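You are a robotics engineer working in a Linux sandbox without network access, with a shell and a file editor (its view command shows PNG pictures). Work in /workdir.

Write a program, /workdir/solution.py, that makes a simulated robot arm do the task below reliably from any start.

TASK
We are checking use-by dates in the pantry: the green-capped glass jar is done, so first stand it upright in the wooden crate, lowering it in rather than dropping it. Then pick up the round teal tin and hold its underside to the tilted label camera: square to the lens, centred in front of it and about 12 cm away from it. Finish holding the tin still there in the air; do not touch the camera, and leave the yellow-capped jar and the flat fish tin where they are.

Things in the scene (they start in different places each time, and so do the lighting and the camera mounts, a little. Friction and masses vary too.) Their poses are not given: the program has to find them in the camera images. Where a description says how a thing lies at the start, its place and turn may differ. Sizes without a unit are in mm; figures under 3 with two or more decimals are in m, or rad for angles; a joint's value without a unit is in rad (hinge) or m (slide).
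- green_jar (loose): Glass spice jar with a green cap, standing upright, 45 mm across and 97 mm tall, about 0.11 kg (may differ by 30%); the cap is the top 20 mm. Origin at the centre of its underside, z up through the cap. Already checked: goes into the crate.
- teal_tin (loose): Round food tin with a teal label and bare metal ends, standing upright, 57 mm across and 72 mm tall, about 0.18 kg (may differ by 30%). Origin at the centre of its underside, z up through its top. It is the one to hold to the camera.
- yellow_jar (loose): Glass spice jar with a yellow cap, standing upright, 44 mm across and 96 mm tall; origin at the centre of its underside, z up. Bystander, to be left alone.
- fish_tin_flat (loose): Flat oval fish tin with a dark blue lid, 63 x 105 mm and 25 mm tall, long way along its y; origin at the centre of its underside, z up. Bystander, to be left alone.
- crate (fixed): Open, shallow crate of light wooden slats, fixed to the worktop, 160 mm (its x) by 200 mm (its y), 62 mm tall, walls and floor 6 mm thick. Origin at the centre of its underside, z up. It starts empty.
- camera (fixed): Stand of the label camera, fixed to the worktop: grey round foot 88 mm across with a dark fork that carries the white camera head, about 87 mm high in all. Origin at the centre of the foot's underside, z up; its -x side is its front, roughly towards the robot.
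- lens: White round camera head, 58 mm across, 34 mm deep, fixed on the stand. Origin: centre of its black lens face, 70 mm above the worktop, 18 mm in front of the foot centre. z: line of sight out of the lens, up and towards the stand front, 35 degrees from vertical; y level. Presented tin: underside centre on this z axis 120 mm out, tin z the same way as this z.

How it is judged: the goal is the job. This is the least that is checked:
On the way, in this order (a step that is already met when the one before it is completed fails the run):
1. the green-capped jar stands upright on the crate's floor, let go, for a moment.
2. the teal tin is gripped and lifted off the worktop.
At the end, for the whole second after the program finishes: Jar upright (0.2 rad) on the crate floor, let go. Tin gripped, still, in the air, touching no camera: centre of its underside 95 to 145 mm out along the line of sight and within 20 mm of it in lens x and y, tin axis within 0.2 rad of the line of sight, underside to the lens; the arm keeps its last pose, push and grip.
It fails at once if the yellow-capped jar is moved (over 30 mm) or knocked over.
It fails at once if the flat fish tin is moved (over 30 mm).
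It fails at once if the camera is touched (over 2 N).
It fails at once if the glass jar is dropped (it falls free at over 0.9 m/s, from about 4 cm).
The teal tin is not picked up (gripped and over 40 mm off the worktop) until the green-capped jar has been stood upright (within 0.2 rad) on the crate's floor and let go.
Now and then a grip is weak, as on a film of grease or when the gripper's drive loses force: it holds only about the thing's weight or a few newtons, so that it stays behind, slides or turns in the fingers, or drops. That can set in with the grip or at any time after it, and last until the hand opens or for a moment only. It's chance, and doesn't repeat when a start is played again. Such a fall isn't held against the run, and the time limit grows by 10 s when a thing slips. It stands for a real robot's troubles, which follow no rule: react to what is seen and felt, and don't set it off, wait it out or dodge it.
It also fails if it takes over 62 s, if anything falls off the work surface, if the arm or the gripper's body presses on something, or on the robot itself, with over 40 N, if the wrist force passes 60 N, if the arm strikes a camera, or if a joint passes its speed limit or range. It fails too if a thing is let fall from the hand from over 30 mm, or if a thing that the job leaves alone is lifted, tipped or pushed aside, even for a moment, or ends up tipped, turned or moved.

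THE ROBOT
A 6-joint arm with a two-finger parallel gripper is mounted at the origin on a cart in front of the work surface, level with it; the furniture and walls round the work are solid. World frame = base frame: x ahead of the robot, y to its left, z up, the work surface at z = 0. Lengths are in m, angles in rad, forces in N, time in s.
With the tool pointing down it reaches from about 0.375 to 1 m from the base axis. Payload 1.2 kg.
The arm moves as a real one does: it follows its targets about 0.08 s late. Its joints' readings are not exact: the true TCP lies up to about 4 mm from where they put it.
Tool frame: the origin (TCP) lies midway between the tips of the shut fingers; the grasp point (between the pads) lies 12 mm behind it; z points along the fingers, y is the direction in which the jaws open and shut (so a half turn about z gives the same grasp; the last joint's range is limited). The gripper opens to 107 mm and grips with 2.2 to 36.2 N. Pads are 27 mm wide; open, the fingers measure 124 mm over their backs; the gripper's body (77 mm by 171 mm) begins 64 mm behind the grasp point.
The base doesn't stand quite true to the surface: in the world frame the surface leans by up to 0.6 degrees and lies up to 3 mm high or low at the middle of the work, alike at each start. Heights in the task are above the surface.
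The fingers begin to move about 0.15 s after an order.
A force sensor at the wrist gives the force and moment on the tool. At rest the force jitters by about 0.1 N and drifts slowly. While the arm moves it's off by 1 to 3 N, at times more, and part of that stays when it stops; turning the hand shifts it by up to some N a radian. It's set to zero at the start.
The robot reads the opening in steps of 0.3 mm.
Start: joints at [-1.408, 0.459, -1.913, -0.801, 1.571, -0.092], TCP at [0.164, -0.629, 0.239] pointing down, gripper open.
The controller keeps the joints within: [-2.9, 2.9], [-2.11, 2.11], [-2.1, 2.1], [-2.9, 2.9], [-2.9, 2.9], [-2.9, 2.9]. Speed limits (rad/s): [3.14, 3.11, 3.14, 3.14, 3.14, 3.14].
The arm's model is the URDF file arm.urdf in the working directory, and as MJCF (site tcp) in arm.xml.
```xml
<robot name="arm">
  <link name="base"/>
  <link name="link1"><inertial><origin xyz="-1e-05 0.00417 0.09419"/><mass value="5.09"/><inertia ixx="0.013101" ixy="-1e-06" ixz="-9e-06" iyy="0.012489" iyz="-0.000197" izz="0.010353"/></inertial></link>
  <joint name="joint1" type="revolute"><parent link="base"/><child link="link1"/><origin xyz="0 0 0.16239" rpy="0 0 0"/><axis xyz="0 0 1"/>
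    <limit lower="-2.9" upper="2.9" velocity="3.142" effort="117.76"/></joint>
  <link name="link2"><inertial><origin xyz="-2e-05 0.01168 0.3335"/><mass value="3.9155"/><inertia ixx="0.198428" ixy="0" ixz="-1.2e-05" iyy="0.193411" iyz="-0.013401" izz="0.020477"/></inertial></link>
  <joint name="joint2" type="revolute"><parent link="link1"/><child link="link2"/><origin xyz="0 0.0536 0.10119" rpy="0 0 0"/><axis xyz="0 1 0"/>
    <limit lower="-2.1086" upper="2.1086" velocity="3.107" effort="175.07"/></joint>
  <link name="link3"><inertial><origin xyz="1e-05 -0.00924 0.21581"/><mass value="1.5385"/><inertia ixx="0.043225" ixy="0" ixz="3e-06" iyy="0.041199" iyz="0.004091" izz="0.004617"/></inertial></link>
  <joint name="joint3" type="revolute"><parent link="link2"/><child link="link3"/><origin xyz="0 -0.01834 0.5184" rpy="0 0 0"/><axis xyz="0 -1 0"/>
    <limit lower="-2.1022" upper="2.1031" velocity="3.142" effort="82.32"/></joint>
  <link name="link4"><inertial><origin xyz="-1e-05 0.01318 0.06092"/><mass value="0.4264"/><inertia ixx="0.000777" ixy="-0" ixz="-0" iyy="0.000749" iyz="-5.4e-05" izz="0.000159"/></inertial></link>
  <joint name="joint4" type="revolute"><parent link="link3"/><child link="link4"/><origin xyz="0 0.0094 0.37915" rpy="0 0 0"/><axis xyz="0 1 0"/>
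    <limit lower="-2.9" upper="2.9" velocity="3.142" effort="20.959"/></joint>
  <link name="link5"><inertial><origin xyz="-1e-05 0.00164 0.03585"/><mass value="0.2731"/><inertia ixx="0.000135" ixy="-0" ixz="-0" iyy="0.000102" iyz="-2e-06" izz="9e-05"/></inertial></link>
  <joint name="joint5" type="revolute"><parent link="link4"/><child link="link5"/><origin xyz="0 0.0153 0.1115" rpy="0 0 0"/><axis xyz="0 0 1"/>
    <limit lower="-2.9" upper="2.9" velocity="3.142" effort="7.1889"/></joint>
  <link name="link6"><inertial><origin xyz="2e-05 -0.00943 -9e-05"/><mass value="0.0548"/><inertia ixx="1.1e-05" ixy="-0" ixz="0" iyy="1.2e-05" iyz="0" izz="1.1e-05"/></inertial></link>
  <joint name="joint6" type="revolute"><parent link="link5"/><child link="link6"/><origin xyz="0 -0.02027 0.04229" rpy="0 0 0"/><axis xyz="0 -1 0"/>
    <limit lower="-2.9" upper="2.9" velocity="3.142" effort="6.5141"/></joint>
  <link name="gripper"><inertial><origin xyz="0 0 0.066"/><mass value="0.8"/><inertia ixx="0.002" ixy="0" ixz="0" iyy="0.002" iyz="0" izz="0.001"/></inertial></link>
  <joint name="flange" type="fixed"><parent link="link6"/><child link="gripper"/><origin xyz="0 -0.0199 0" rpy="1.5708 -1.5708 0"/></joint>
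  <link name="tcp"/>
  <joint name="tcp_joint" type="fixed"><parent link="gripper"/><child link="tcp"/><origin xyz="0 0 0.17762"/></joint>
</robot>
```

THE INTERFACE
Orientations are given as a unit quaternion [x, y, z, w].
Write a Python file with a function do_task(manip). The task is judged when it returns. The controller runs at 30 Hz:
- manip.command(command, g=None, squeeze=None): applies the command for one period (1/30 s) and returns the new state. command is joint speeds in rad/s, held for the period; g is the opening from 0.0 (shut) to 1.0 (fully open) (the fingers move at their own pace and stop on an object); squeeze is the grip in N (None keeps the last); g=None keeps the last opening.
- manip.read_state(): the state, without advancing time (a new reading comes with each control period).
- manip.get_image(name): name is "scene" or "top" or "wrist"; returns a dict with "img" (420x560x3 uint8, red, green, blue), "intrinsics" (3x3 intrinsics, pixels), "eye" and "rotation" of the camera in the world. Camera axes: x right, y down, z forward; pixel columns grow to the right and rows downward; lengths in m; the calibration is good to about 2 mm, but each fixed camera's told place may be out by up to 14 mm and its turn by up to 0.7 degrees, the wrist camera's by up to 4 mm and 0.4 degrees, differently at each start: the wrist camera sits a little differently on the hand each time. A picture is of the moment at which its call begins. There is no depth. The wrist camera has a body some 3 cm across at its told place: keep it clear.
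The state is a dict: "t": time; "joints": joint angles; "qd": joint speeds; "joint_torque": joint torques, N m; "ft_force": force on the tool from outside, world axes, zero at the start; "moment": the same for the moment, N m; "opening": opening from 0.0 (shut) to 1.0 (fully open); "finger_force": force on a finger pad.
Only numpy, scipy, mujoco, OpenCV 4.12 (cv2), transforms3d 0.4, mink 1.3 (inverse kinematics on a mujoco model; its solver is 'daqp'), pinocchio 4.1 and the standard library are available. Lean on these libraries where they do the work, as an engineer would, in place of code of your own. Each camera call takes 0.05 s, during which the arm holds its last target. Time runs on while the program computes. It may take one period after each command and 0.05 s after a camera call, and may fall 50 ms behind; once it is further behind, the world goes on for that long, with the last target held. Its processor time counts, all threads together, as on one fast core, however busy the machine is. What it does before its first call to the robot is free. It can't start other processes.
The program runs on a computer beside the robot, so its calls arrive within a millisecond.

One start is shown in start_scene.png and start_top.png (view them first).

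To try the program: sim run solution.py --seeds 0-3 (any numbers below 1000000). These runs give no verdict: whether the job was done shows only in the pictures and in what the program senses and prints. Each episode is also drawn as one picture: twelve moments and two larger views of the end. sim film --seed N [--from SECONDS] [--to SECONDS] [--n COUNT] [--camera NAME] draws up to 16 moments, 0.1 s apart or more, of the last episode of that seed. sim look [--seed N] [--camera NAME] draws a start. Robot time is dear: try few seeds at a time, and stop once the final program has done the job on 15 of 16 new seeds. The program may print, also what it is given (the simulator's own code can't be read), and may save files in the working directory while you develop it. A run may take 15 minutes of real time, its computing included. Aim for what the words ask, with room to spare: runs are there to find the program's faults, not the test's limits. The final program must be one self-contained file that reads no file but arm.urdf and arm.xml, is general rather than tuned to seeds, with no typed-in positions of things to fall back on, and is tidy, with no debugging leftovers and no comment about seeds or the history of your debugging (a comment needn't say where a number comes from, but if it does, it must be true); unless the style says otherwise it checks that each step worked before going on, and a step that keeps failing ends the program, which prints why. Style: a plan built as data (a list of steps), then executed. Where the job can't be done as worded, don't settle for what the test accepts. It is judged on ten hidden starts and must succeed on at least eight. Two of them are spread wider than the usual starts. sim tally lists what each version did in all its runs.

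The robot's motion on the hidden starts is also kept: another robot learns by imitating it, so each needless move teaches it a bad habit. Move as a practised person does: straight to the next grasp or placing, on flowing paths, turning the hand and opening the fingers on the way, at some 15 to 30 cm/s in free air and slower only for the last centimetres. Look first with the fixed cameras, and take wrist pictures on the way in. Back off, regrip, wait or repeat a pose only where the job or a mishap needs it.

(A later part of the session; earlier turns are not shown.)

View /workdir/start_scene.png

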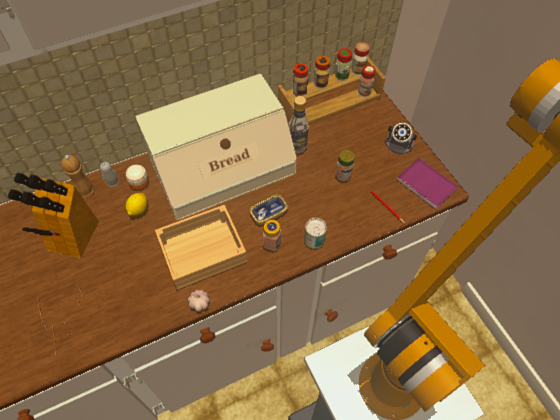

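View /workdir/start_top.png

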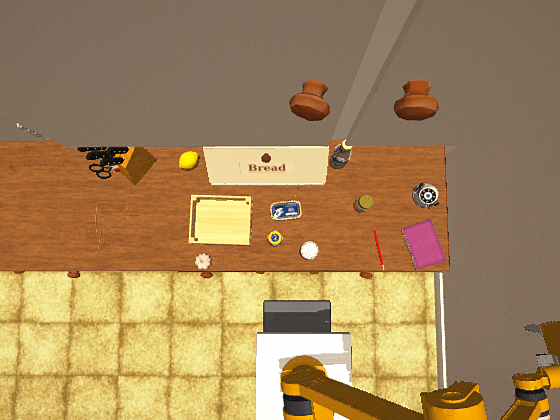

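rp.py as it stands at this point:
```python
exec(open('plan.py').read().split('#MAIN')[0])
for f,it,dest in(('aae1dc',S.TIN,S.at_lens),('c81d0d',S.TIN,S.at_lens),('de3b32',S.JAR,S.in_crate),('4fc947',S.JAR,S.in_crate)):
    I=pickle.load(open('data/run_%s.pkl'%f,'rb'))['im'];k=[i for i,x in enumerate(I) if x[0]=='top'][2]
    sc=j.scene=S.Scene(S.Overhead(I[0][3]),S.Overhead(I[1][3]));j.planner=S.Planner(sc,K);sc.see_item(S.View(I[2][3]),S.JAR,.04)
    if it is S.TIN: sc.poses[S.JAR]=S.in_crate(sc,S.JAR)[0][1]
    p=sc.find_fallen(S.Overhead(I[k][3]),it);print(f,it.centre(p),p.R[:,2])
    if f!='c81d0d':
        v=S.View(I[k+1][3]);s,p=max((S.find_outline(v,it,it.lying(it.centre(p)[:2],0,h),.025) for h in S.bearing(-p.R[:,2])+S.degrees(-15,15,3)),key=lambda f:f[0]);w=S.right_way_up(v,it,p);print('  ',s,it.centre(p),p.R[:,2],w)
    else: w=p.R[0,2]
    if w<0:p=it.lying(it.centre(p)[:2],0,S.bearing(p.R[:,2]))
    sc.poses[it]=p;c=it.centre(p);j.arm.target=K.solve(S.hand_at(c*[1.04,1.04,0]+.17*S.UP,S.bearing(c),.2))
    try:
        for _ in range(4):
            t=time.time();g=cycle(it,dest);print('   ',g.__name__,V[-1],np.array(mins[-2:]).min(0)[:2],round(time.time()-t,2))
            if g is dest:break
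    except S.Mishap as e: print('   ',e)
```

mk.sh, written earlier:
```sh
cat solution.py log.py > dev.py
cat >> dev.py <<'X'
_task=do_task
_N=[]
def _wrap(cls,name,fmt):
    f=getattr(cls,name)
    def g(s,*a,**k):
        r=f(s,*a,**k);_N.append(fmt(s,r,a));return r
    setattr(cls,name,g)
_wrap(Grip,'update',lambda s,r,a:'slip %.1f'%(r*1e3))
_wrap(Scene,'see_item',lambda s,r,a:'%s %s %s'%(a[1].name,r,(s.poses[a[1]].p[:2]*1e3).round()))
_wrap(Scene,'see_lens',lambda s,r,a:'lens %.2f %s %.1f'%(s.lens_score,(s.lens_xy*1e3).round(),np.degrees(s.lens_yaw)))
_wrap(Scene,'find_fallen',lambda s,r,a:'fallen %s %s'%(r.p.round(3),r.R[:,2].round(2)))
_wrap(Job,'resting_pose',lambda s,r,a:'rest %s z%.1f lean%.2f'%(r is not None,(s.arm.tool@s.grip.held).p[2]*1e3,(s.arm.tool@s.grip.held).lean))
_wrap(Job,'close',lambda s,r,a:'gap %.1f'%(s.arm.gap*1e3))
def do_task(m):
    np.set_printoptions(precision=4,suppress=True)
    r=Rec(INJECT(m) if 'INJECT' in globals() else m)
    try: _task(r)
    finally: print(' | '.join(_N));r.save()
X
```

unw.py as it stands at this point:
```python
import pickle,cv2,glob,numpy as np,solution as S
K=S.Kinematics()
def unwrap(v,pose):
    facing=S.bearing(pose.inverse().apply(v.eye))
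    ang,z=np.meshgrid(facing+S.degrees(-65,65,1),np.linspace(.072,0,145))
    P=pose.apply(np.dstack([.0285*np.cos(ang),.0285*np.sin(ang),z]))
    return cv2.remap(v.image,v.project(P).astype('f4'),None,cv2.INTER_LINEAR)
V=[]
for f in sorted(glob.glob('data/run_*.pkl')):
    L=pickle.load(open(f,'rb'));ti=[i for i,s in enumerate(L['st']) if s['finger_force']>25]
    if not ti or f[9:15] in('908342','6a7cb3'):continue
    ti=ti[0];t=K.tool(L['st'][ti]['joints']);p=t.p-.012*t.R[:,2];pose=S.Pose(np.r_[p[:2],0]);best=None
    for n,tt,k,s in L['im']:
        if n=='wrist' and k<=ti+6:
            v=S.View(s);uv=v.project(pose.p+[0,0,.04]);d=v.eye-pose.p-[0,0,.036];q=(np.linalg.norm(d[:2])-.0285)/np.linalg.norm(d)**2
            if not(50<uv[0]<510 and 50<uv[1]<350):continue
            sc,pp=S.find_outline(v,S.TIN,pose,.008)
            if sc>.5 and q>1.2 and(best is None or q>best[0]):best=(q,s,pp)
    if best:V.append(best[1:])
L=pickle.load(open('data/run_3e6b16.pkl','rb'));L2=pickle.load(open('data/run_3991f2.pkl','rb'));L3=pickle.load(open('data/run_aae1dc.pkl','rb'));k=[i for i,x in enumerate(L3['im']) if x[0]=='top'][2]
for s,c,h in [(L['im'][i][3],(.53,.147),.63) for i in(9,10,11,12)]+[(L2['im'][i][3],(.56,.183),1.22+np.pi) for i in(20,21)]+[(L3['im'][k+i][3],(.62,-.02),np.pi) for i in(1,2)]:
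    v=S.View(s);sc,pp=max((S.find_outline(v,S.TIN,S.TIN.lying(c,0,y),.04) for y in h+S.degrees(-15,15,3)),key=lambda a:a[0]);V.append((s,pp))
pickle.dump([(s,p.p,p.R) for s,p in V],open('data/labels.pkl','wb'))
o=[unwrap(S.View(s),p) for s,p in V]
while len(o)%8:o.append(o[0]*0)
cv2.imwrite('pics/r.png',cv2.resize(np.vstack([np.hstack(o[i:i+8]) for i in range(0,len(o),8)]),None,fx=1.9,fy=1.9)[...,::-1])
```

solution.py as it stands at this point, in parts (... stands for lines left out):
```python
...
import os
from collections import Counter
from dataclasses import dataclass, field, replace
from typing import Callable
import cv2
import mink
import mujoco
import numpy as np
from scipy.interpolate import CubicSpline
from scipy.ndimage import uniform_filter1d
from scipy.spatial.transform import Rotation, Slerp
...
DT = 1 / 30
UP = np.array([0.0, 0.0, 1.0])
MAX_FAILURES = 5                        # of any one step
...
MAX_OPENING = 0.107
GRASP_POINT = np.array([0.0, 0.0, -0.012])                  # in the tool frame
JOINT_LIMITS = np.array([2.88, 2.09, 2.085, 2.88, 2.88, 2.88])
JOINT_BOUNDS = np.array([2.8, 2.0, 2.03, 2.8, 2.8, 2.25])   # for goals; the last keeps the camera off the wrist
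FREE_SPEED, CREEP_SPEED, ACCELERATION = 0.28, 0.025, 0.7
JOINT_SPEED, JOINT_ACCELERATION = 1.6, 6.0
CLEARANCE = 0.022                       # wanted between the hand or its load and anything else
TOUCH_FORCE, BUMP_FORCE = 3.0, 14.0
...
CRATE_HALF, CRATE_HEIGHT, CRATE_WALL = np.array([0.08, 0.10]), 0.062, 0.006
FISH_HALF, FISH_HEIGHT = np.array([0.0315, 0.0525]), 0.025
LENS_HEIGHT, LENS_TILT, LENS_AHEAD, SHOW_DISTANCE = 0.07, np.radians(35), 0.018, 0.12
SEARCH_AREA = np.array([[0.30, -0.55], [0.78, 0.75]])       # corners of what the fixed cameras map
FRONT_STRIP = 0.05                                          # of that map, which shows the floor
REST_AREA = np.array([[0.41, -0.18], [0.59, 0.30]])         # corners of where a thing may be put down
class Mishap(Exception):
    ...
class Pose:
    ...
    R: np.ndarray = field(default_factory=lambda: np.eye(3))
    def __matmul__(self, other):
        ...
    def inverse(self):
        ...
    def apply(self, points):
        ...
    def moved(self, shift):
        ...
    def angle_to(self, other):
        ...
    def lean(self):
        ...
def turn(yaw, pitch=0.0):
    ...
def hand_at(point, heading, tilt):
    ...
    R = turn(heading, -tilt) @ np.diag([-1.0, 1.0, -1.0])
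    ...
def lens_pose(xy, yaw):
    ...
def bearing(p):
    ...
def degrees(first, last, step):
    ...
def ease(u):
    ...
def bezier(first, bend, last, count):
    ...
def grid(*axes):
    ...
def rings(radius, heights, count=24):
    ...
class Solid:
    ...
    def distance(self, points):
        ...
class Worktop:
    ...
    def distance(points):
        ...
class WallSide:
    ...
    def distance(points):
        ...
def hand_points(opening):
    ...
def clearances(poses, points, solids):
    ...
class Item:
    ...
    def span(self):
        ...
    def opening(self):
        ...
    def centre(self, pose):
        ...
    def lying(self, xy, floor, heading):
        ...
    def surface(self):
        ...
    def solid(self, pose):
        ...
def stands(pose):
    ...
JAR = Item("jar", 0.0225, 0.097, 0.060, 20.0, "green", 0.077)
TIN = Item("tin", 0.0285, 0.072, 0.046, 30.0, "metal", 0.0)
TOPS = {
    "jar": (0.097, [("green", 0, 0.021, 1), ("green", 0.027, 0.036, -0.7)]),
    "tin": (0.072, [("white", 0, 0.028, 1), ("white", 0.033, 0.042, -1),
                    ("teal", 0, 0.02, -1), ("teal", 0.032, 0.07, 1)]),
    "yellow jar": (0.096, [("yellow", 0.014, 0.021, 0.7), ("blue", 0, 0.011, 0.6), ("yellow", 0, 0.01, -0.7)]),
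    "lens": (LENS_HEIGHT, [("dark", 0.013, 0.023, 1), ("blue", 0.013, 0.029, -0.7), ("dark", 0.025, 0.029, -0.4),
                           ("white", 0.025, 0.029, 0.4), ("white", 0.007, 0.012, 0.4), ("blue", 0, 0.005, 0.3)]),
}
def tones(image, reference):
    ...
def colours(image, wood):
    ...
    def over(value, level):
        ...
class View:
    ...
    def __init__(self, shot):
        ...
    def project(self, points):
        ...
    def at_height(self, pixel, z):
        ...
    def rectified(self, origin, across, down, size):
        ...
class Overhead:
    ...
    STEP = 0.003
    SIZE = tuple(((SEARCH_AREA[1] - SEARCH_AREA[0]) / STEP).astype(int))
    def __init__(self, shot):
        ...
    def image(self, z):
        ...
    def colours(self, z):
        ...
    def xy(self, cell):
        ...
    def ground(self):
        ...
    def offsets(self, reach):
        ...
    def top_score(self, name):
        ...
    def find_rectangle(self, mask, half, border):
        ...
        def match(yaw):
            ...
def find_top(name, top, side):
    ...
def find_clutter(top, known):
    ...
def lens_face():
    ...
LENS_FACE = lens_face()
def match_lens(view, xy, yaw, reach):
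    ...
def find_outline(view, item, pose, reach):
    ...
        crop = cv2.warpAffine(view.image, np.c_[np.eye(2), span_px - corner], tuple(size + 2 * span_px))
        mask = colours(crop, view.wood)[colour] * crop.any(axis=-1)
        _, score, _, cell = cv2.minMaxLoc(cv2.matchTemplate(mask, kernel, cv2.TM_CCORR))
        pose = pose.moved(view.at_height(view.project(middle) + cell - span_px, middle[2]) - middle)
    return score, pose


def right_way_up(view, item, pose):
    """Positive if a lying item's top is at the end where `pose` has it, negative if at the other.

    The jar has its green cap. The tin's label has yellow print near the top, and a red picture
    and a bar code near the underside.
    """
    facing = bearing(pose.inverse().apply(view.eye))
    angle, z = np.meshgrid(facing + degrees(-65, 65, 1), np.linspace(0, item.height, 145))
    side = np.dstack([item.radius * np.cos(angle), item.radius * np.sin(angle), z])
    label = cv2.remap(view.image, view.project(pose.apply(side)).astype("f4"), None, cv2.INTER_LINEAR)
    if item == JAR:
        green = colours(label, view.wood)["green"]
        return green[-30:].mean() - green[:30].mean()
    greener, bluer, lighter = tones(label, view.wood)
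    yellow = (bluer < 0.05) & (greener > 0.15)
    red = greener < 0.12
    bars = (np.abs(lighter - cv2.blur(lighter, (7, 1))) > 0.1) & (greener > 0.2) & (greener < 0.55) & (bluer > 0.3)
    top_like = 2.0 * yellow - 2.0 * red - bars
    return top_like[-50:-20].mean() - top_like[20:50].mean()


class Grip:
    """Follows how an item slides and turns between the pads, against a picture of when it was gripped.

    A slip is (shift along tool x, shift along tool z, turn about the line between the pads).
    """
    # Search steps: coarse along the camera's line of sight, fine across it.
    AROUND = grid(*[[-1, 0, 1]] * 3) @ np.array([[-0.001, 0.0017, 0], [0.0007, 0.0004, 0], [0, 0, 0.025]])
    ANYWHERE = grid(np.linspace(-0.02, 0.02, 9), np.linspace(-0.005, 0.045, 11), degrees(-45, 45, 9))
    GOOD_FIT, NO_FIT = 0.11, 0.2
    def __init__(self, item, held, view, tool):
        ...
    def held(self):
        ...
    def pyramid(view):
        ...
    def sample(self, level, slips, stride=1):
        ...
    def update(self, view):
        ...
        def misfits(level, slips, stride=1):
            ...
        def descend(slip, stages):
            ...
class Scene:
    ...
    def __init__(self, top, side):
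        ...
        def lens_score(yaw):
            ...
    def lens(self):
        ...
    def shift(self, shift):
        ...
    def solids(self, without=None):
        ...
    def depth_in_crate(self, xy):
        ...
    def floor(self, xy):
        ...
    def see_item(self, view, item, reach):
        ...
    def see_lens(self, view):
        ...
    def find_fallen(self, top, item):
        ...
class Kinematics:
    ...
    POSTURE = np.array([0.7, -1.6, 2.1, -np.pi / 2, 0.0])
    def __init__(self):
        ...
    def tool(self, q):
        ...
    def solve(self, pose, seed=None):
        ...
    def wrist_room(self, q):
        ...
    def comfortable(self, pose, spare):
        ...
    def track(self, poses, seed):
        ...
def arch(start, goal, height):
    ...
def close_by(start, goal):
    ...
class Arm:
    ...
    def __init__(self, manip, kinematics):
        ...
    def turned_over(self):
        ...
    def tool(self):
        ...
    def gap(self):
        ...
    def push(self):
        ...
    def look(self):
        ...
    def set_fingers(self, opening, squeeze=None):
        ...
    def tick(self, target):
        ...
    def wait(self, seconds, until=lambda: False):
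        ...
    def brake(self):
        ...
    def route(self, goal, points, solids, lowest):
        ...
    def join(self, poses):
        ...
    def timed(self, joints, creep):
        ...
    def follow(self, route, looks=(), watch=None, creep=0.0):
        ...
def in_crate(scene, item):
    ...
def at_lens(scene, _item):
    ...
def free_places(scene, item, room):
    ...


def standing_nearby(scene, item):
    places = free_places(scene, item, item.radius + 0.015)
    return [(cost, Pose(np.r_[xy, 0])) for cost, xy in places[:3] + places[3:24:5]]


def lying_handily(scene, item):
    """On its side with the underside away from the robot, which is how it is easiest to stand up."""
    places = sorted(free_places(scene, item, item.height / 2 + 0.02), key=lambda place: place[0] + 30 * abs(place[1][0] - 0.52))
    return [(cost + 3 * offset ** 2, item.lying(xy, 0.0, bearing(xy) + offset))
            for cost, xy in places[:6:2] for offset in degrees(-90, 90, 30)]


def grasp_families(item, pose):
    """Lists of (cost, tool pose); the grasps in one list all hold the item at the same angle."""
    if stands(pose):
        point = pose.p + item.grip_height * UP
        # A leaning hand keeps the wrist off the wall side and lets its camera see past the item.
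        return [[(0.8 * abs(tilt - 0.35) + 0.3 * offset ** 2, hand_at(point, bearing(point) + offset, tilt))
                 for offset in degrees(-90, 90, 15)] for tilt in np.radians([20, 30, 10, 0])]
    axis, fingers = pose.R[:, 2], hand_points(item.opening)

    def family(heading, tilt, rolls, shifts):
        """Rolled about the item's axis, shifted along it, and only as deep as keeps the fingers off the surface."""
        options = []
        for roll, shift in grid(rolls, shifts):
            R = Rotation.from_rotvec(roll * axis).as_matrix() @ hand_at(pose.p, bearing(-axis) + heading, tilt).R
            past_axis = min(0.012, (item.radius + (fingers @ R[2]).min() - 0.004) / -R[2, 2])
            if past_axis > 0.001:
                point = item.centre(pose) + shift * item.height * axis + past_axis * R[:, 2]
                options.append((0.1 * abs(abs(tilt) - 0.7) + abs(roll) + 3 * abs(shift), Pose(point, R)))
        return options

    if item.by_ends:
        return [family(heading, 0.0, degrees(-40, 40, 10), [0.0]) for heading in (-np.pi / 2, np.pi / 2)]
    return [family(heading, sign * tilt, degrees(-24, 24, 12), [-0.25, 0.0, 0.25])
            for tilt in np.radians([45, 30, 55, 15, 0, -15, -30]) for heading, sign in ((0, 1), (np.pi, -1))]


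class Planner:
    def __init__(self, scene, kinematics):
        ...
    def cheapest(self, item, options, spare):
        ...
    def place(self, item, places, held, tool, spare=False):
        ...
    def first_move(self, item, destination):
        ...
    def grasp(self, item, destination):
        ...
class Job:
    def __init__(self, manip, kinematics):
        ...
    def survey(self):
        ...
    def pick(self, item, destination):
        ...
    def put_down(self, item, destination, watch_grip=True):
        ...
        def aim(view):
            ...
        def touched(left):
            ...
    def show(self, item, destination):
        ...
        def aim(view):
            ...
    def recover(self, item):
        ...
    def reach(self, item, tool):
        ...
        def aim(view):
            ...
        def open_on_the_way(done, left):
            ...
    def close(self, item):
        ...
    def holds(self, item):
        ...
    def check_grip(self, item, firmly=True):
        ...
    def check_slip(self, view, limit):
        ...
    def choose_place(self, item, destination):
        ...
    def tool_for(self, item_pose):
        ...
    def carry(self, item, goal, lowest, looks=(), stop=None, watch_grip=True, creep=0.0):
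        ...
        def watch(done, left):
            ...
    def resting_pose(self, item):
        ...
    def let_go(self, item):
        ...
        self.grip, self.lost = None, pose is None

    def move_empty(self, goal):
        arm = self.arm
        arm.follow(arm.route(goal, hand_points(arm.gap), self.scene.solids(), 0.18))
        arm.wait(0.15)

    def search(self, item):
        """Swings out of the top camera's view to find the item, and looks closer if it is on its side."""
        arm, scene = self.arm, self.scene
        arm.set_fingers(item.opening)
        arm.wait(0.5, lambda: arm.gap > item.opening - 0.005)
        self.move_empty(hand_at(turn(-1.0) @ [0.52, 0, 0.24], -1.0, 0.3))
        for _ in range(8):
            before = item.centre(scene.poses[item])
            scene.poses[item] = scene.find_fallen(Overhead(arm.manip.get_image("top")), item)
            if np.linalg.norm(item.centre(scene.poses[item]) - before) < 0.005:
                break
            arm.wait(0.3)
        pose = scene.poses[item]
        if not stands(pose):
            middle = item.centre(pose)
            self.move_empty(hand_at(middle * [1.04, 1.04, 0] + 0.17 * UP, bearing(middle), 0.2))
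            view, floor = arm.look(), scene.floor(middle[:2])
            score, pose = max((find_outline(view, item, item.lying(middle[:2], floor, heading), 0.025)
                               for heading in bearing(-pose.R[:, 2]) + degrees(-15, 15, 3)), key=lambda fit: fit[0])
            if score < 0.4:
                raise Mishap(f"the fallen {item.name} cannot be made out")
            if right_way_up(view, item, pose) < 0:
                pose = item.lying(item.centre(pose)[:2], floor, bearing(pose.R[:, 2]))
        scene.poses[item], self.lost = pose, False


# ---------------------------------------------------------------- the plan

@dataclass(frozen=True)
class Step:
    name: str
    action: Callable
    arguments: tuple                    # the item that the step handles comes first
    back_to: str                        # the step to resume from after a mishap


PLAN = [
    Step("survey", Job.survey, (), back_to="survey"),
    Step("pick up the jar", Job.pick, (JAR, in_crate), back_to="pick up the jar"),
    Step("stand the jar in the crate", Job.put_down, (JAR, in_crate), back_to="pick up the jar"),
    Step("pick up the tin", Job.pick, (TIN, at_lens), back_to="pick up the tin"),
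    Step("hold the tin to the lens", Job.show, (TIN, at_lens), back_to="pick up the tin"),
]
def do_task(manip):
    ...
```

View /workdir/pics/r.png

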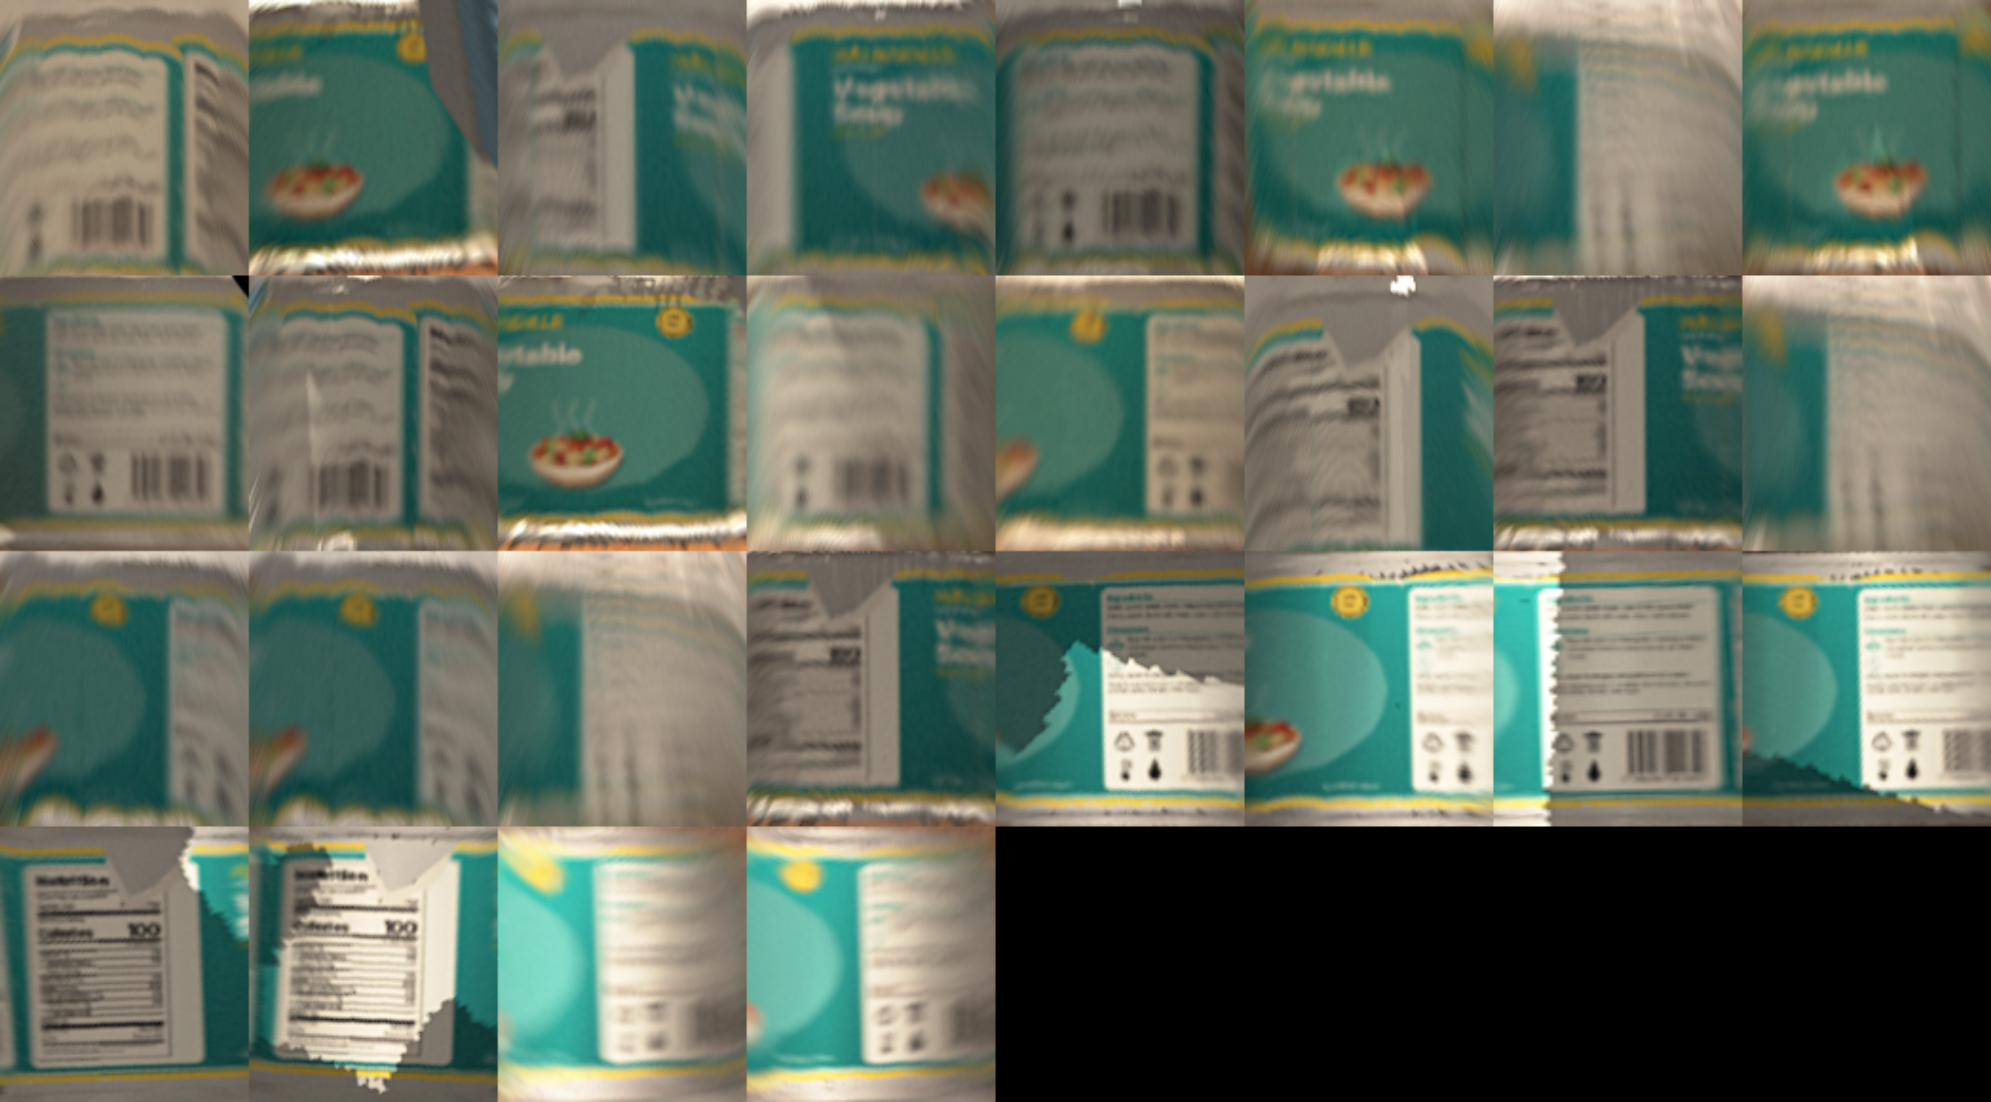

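```bash
cd /workdir; python3 - <<'E'
s=open('solution.py').read()
def rep(a,b):
    global s
    assert s.count(a)>=1,a
    s=s.replace(a,b)
a=s.index("def right_way_up");b=s.index("class Grip:")
s=s[:a]+'''def tin_label():
    """The tin's label unrolled, as [mm up, degrees round, (teal, yellow, red, upright strokes)]."""
    label = np.zeros((73, 360, 4), "f4")
    label[:, :169, 0] = label[:, 262:269, 0] = 1                # front, and the strip between the text panels
    label[54:62, 21:84, 1] = label[55:64, 130:153, 1] = 1       # brand and badge
    label[16:29, 66:114, 2] = 1                                 # bowl of soup
    label[12:26, 175:253, 3] = label[41:48, 276:340, 3] = label[55:61, 276:315, 3] = 1      # bar code, bold print
    return label


TIN_LABEL = tin_label()


def right_way_up(view, item, pose):
    """Positive if a lying item's top is at the end where `pose` has it, negative if at the other."""
    facing = bearing(pose.inverse().apply(view.eye))
    angle, z = np.meshgrid(facing + degrees(-62, 62, 1), np.linspace(0, item.height, len(TIN_LABEL)))
    points = np.dstack([item.radius * np.cos(angle), item.radius * np.sin(angle), z])
    side = cv2.remap(view.image, view.project(pose.apply(points)).astype("f4"), None, cv2.INTER_LINEAR)
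    if item == JAR:
        green = colours(side, view.wood)["green"]
        return green[-15:].mean() - green[:15].mean()
    greener, bluer, lighter = tones(side, view.wood)
    strokes = (np.abs(lighter - cv2.blur(lighter, (7, 1))) > 0.08) & (greener < 0.55) & (bluer > 0.3)
    seen = np.dstack([greener > 0.55, bluer < 0.1, greener < 0.15, strokes]).astype("f4")[11:-11]
    label = np.tile(TIN_LABEL[11:-11], (1, 2, 1))
    upright, inverted = (cv2.matchTemplate(label - [0.5, 0.1, 0.1, 0.1] * np.ones(4, "f4"), way - np.float32([0.5, 0, 0, 0]), cv2.TM_CCORR).max()
                         for way in (seen, seen[::-1, ::-1]))
    return upright - inverted


'''+s[b:]
rep('''    upright, inverted = (cv2.matchTemplate(label - [0.5, 0.1, 0.1, 0.1] * np.ones(4, "f4"), way - np.float32([0.5, 0, 0, 0]), cv2.TM_CCORR).max()
                         for way in (seen, seen[::-1, ::-1]))
    return upright - inverted''','''    upright, inverted = (cv2.matchTemplate(label, way.copy(), cv2.TM_SQDIFF).min() for way in (seen, seen[::-1, ::-1]))
    return inverted - upright''')
a=s.index("def lying_handily");b=s.index("def grasp_families")
s=s[:a]+'''def lying_handily(scene, item):
    """On its side, best with the underside away from the robot, which is how it is easiest to stand up."""
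    now = scene.poses[item]
    nearest = {round(xy[0] / 0.06): (cost, xy) for cost, xy in reversed(free_places(scene, item, item.height / 2 + 0.02))}
    places = [(cost + 3 * offset ** 2 + 10 * abs(xy[0] - 0.52), item.lying(xy, 0.0, bearing(xy) + offset))
              for cost, xy in nearest.values() for offset in degrees(-90, 90, 30)]
    return [(cost, pose) for cost, pose in places
            if np.linalg.norm(pose.p - now.p) > 0.04 or pose.R[:, 2] @ now.R[:, 2] < 0.9]


'''+s[b:]
a=s.index("    def search(self");b=s.index("# ---------------------------------------------------------------- the plan")
s=s[:a]+'''    def search(self, item):
        """Finds the item again, if need be by swinging out of the top camera's view."""
        arm, scene = self.arm, self.scene
        arm.set_fingers(item.opening)
        arm.wait(0.5, lambda: arm.gap > item.opening - 0.005)
        if stands(scene.poses[item]) or not self.look_closely(item):
            self.move_empty(hand_at(turn(-1.0) @ [0.52, 0, 0.24], -1.0, 0.3))
            for _ in range(8):          # until it has stopped rolling
                before = item.centre(scene.poses[item])
                scene.poses[item] = scene.find_fallen(Overhead(arm.manip.get_image("top")), item)
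                if np.linalg.norm(item.centre(scene.poses[item]) - before) < 0.005:
                    break
                arm.wait(0.3)
            if not (stands(scene.poses[item]) or self.look_closely(item)):
                raise Mishap(f"the fallen {item.name} cannot be made out")
        self.lost = False

    def look_closely(self, item):
        """Measures from just above how a fallen item lies and which end is its top; False if it is not there."""
        pose = self.scene.poses[item]
        xy = item.centre(pose)[:2]
        self.move_empty(hand_at(np.r_[1.04 * xy, 0.17], bearing(xy), 0.2))
        view, floor = self.arm.look(), self.scene.floor(xy)
        score, pose = max((find_outline(view, item, item.lying(xy, floor, heading), 0.03)
                           for heading in bearing(-pose.R[:, 2]) + degrees(-18, 18, 3)), key=lambda fit: fit[0])
        if score < 0.4:
            return False
        turned = item.lying(item.centre(pose)[:2], floor, bearing(pose.R[:, 2]))
        self.scene.poses[item] = pose if right_way_up(view, item, pose) > 0 else turned
        return True


'''+s[b:]
open('solution.py','w').write(s)
import solution as S,pickle
print([round(float(S.right_way_up(S.View(s),S.TIN,S.Pose(p,R)))) for s,p,R in pickle.load(open('data/labels.pkl','rb'))])
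E
python3 rp.py|grep -v tight; (python3 plan.py jar 120 >p2 2>&1 & python3 plan.py tin 120 >p3 2>&1; wait);  grep -v tight p2 p3 -h
```

```text
[-402, 563, 539, 708, -241, 672, -216, 614, 31, -131, 663, -385, 104, 493, 523, -205, 126, 110, -220, 498, 335, 396, 263, 207, 533, 387, -131, -71]
aae1dc [ 0.627 -0.022  0.029] [-1. -0.  0.]
   0.5340540409088135 [ 0.617 -0.021  0.029] [-0.999 -0.052  0.   ] 69.0
    at_lens (0.028, False) [-0.001  0.093] 0.1
c81d0d [ 0.599 -0.037  0.029] [-0.978 -0.208  0.   ]
    there is no room to grasp the tin
de3b32 [0.461 0.067 0.022] [-0.998 -0.07   0.   ]
   0.5143113732337952 [0.451 0.07  0.022] [-0.998 -0.07   0.   ] 0.9704639
    lying_handily (0.016, True) [-0.005  0.073] 0.14
    in_crate (0.028, False) [-0.012  0.06 ] 0.11
4fc947 [ 0.529 -0.085  0.022] [-0.309  0.951  0.   ]
   0.7799397706985474 [ 0.53  -0.085  0.023] [-0.358  0.934  0.   ] -0.99316007
    lying_handily (0.028, False) [0.002 0.061] 0.2
    in_crate (0.028, False) [0.013 0.061] 0.15
['lying_handily', 'lying_handily', 'lying_handily', 'lying_handily'] [ 0.605 -0.14 ] -114 0.02
['lying_handily', 'lying_handily', 'lying_handily', 'standing_nearby'] [0.393 0.177] 151 0.06
['lying_handily', 'lying_handily', 'lying_handily', 'standing_nearby'] [ 0.54  -0.093] -158 0.026
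['lying_handily', 'lying_handily', 'lying_handily', 'standing_nearby'] [ 0.549 -0.117] -81 0.058
['lying_handily', 'lying_handily', 'lying_handily', 'standing_nearby'] [0.51  0.066] 17 0.018
['lying_handily', 'the arm cannot follow the path'] [ 0.479 -0.172] -141 0.032
56 ('in_crate',)
27 ('lying_handily', 'in_crate')
9 ('standing_nearby', 'in_crate')
8 ('lying_handily', 'standing_nearby', 'in_crate')
4 ('lying_handily', 'lying_handily', 'lying_handily', 'standing_nearby')
4 ('lying_handily', 'lying_handily', 'in_crate')
1 ('lying_handily', 'lying_handily', 'lying_handily', 'lying_handily')
1 ('lying_handily', 'the arm cannot follow the path')
1 ('lying_handily', 'lying_handily', 'standing_nearby', 'in_crate')
min [-0.012  0.045  1.263  1.694  0.097  0.   ] p5 [0.    0.063 1.51  1.914 0.134 0.718] max [0.047 0.146 2.074 2.822 2.255 1.704] time 0.43566781980497343 1.9433951377868652
Counter({(0.028, False): 184, (0.016, True): 5, (0.012, False): 1})
['there is no room to grasp the tin'] [ 0.588 -0.094] 148 0.021
['there is no room to grasp the tin'] [0.603 0.205] 134 0.007
['there is no room to grasp the tin'] [0.606 0.149] 57 0.005
['lying_handily', 'lying_handily', 'lying_handily', 'lying_handily'] [ 0.404 -0.022] -19 0.017
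78 ('at_lens',)
33 ('lying_handily', 'at_lens')
4 ('lying_handily', 'lying_handily', 'at_lens')
3 ('there is no room to grasp the tin',)
1 ('lying_handily', 'lying_handily', 'lying_handily', 'lying_handily')
min [-0.001  0.047  1.103  1.67   0.073  0.   ] p5 [0.003 0.065 1.434 2.013 0.137 0.936] max [0.069 0.148 2.064 2.883 2.395 1.692] time 0.34110231559817533 2.767666816711426
Counter({(0.028, False): 157, (0.012, False): 3})
```

```bash
cd /workdir; python3 - <<'E'
s=open('solution.py').read()
def rep(a,b):
    global s
    assert s.count(a)>=1,a
    s=s.replace(a,b)
rep("    label[12:26, 175:253, 3] = label[41:48, 276:340, 3] = label[55:61, 276:315, 3] = 1      # bar code, bold print\n    return label","""    label[12:26, 175:253, 3] = 1                                # symbols and bar code
    label[41:48, 276:340, 3] = label[55:61, 276:315, 3] = 0.6   # bold print
    return cv2.blur(label, (11, 7))""")
rep('''    strokes = (np.abs(lighter - cv2.blur(lighter, (7, 1))) > 0.08) & (greener < 0.55) & (bluer > 0.3)
    seen = np.dstack([greener > 0.55, bluer < 0.1, greener < 0.15, strokes]).astype("f4")[11:-11]
''','''    paper = cv2.erode(((greener < 0.55) & (bluer > 0.3)).astype("u1"), np.ones((1, 7)))
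    strokes = 2 * paper * np.minimum(np.abs(lighter - cv2.blur(lighter, (9, 1))) / 0.1, 1)
    seen = cv2.blur(np.dstack([greener > 0.55, bluer < 0.1, greener < 0.15, strokes]).astype("f4"), (11, 7))[11:-11]
''')
open('solution.py','w').write(s)
import solution as S,pickle
print([round(float(S.right_way_up(S.View(s),S.TIN,S.Pose(p,R)))) for s,p,R in pickle.load(open('data/labels.pkl','rb'))])
E
python3 rp.py|grep -v tight|head -3
```

```text
[117, 539, 416, 414, 584, 465, -99, 458, 847, 385, 495, 182, 587, 341, 45, -68, 434, 391, -100, 7, 989, 730, 1069, 819, -85, -196, 58, 378]
aae1dc [ 0.627 -0.022  0.029] [-1. -0.  0.]
   0.5340540409088135 [ 0.617 -0.021  0.029] [-0.999 -0.052  0.   ] -127.37262
    lying_handily (0.028, False) [-0.001  0.072] 0.25
```

```bash
cd /workdir; python3 - <<'E'
s=open('solution.py').read()
def rep(a,b):
    global s
    assert s.count(a)>=1,a
    s=s.replace(a,b)
rep("""    label[12:26, 175:253, 3] = 1                                # symbols and bar code
    label[41:48, 276:340, 3] = label[55:61, 276:315, 3] = 0.6   # bold print
""","""    label[12:26, 212:253, 3] = 1                                # bar code
    label[28:62, 175:255, 3] = -0.3                             # small print
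    label[12:58, 275:342, 3] = -0.8                             # ruled table
""")
rep("(teal, yellow, red, upright strokes)]","(teal, yellow, red, upright less level lines)]")
rep('''    strokes = 2 * paper * np.minimum(np.abs(lighter - cv2.blur(lighter, (9, 1))) / 0.1, 1)
''','''    upright, level = (np.minimum(np.abs(lighter - cv2.blur(lighter, size)) / 0.1, 1) for size in ((9, 1), (1, 5)))
''')
rep("greener < 0.15, strokes]).astype(\"f4\"), (11, 7))[11:-11]","greener < 0.15, 2 * paper * (upright - level)]).astype(\"f4\"), (11, 7))[11:-11]")
rep('''    seen = cv2.blur(np.dstack([greener > 0.55, bluer < 0.1, greener < 0.15, 2 * paper * (upright - level)]).astype("f4"), (11, 7))[11:-11]
''','''    seen = np.dstack([greener > 0.55, bluer < 0.1, greener < 0.15, 2 * (upright - level) * paper])
    seen = cv2.blur(seen.astype("f4"), (11, 7))[11:-11]
''')
rep('''    upright, inverted = (cv2.matchTemplate(label, way.copy(), cv2.TM_SQDIFF).min() for way in (seen, seen[::-1, ::-1]))
    return inverted - upright''','''    as_is, inverted = (cv2.matchTemplate(label, way.copy(), cv2.TM_SQDIFF).min() for way in (seen, seen[::-1, ::-1]))
    return inverted - as_is''')
open('solution.py','w').write(s)
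import solution as S,pickle
print([round(float(S.right_way_up(S.View(s),S.TIN,S.Pose(p,R)))) for s,p,R in pickle.load(open('data/labels.pkl','rb'))])
E
python3 rp.py|grep -v tight|head -3
```

```text
[591, 559, -519, 393, 1093, 465, 1378, 458, 1748, 1311, 494, 1016, 852, 369, 1340, 1380, 844, 820, 1369, 1357, 736, 789, 588, 497, 1452, 1092, 525, 759]
aae1dc [ 0.627 -0.022  0.029] [-1. -0.  0.]
   0.5340540409088135 [ 0.617 -0.021  0.029] [-0.999 -0.052  0.   ] -579.86707
    lying_handily (0.028, False) [-0.001  0.072] 0.21
```

```bash
cd /workdir; sh mk.sh; (cat dev.py top.py; echo "DIRS=dict(jar=[-1.3,-1,-.5],tin=[-1.6,-1.2,-.8,0])")>fa.py; (cat dev.py top.py; echo "DIRS=dict(jar=[2.6,2.2,1.8,1.2],tin=[3.1,2.6,2.2,1.8,1.2])")>fb.py; sim run fa.py --seeds 0; sim run fb.py --seeds 9
```

```text
seed 0: ran (44.48 s, 0.65 s of it while the program computed)
  peaks (forces smoothed over 0.04 s; joint_speed as a share of its limit): {'wrist_N': 9.31, 'joint_speed': 0.52}
  printed:
    topple jar -1.3 [0.508  0.0311 0.0223]
    9.2 s, t1: toppled
    topple tin -1.6 [0.4991 0.09   0.0272]
    22.4 s, t2: toppled
    37.7 s, pick up the tin: the tin had to be put down for a better grasp
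    43.1 s: done
    jar True [579. 164.] | jar True [580. 164.] | gap 44.4 | jar True [512.  33.] | gap 44.4 | slip 0.0 | slip 0.0 | slip 0.5 | slip 0.8 | slip 0.8 | rest True z11.1 lean0.00 | tin True [430. 191.] | tin True [430. 194.] | gap 57.1 | fallen [0.561 0.18  0.028] [-0.34 -0.94  0.  ] | fallen [0.561 0.18  0.028] [-0.34 -0.94  0.  ] | tin True [538. 106.] | gap 57.1 | slip 0.0 | slip 0.0 | slip 0.0 | slip 1.1 | slip 0.0 | rest True z29.2 lean1.56 | tin True [538. 163.] | tin True [539. 163.] | gap 57.1 | slip 0.0 | slip 0.0 | slip 0.0 | lens 0.50 [ 627. -244.] -50.1 | slip 0.0 | lens 0.50 [ 627. -244.] -50.1 | slip 0.0 | lens 0.50 [ 627. -244.] -50.1 | slip 0.0
    LOG data/run_69307d.pkl
seed 0 drawn, picture: /workdir/pics/film_51_0.png
1 run
seed 9: stopped at 72.00 s: out of time (72.0 s, 1.78 s of it while the program computed)
  peaks (forces smoothed over 0.04 s; joint_speed as a share of its limit): {'wrist_N': 10.08, 'joint_speed': 0.52}
  printed:
    topple jar 2.2 [0.4182 0.1941 0.0223]
    9.1 s, t1: toppled
    21.8 s, pick up the jar: the grip on the jar has gone weak
    25.8 s, pick up the jar: the jar had to be put down for a better grasp
    33.0 s, stand the jar in the crate: the jar did not stay as it was put
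    44.9 s, stand the jar in the crate: the grip on the jar has gone weak
    topple tin 2.2 [0.4223 0.0843 0.0272]
    53.1 s, t2: toppled
    67.5 s, pick up the tin: the tin had to be put down for a better grasp
    jar True [436. 171.] | jar True [436. 170.] | gap 43.5 | fallen [0.633 0.272 0.022] [-0.72  0.69  0.  ] | fallen [0.633 0.272 0.022] [-0.72  0.69  0.  ] | jar True [565. 339.] | jar True [564. 337.] | gap 43.2 | slip 0.0 | rest True z22.9 lean1.57 | slip 0.6 | rest True z22.5 lean1.57 | gap 43.2 | slip 0.0 | slip 0.0 | slip 0.0 | slip 0.0 | slip 0.0 | rest True z23.8 lean1.57 | jar True [438. 288.] | jar True [441. 289.] | gap 43.0 | slip 0.0 | slip 0.0 | slip 0.8 | slip inf | slip inf | rest False z6.5 lean0.00 | fallen [0.532 0.459 0.006] [0. 0. 1.] | fallen [0.532 0.459 0.006] [0. 0. 1.] | jar True [531. 462.] | jar True [531. 462.] | gap 44.4 | slip 1.3 | rest True z6.3 lean0.01 | slip 0.0 | rest True z6.3 lean0.01 | gap 43.8 | slip 0.0 | slip 0.0 | rest True z6.2 lean0.00 | tin True [576.  39.] | tin True [576.  39.] | gap 57.1 | fallen [0.517 0.045 0.028] [-0.67  0.74  0.  ] | fallen [0.517 0.045 0.028] [-0.67  0.74  0.  ] | tin True [470.  98.] | gap 57.1 | slip 0.0 | slip 0.0 | slip 0.0 | slip 1.4 | slip 7.4 | rest True z29.0 lean1.48 | tin True [467.  83.] | tin True [468.  83.] | gap 57.1 | slip 0.0 | slip 0.0 | slip 0.6 | lens 0.84 [ 614. -296.] -31.1 | slip 2.1 | lens 0.84 [ 614. -296.] -31.1
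    LOG data/run_8ebff0.pkl
seed 9 drawn, picture: /workdir/pics/film_52_9.png
1 run
```

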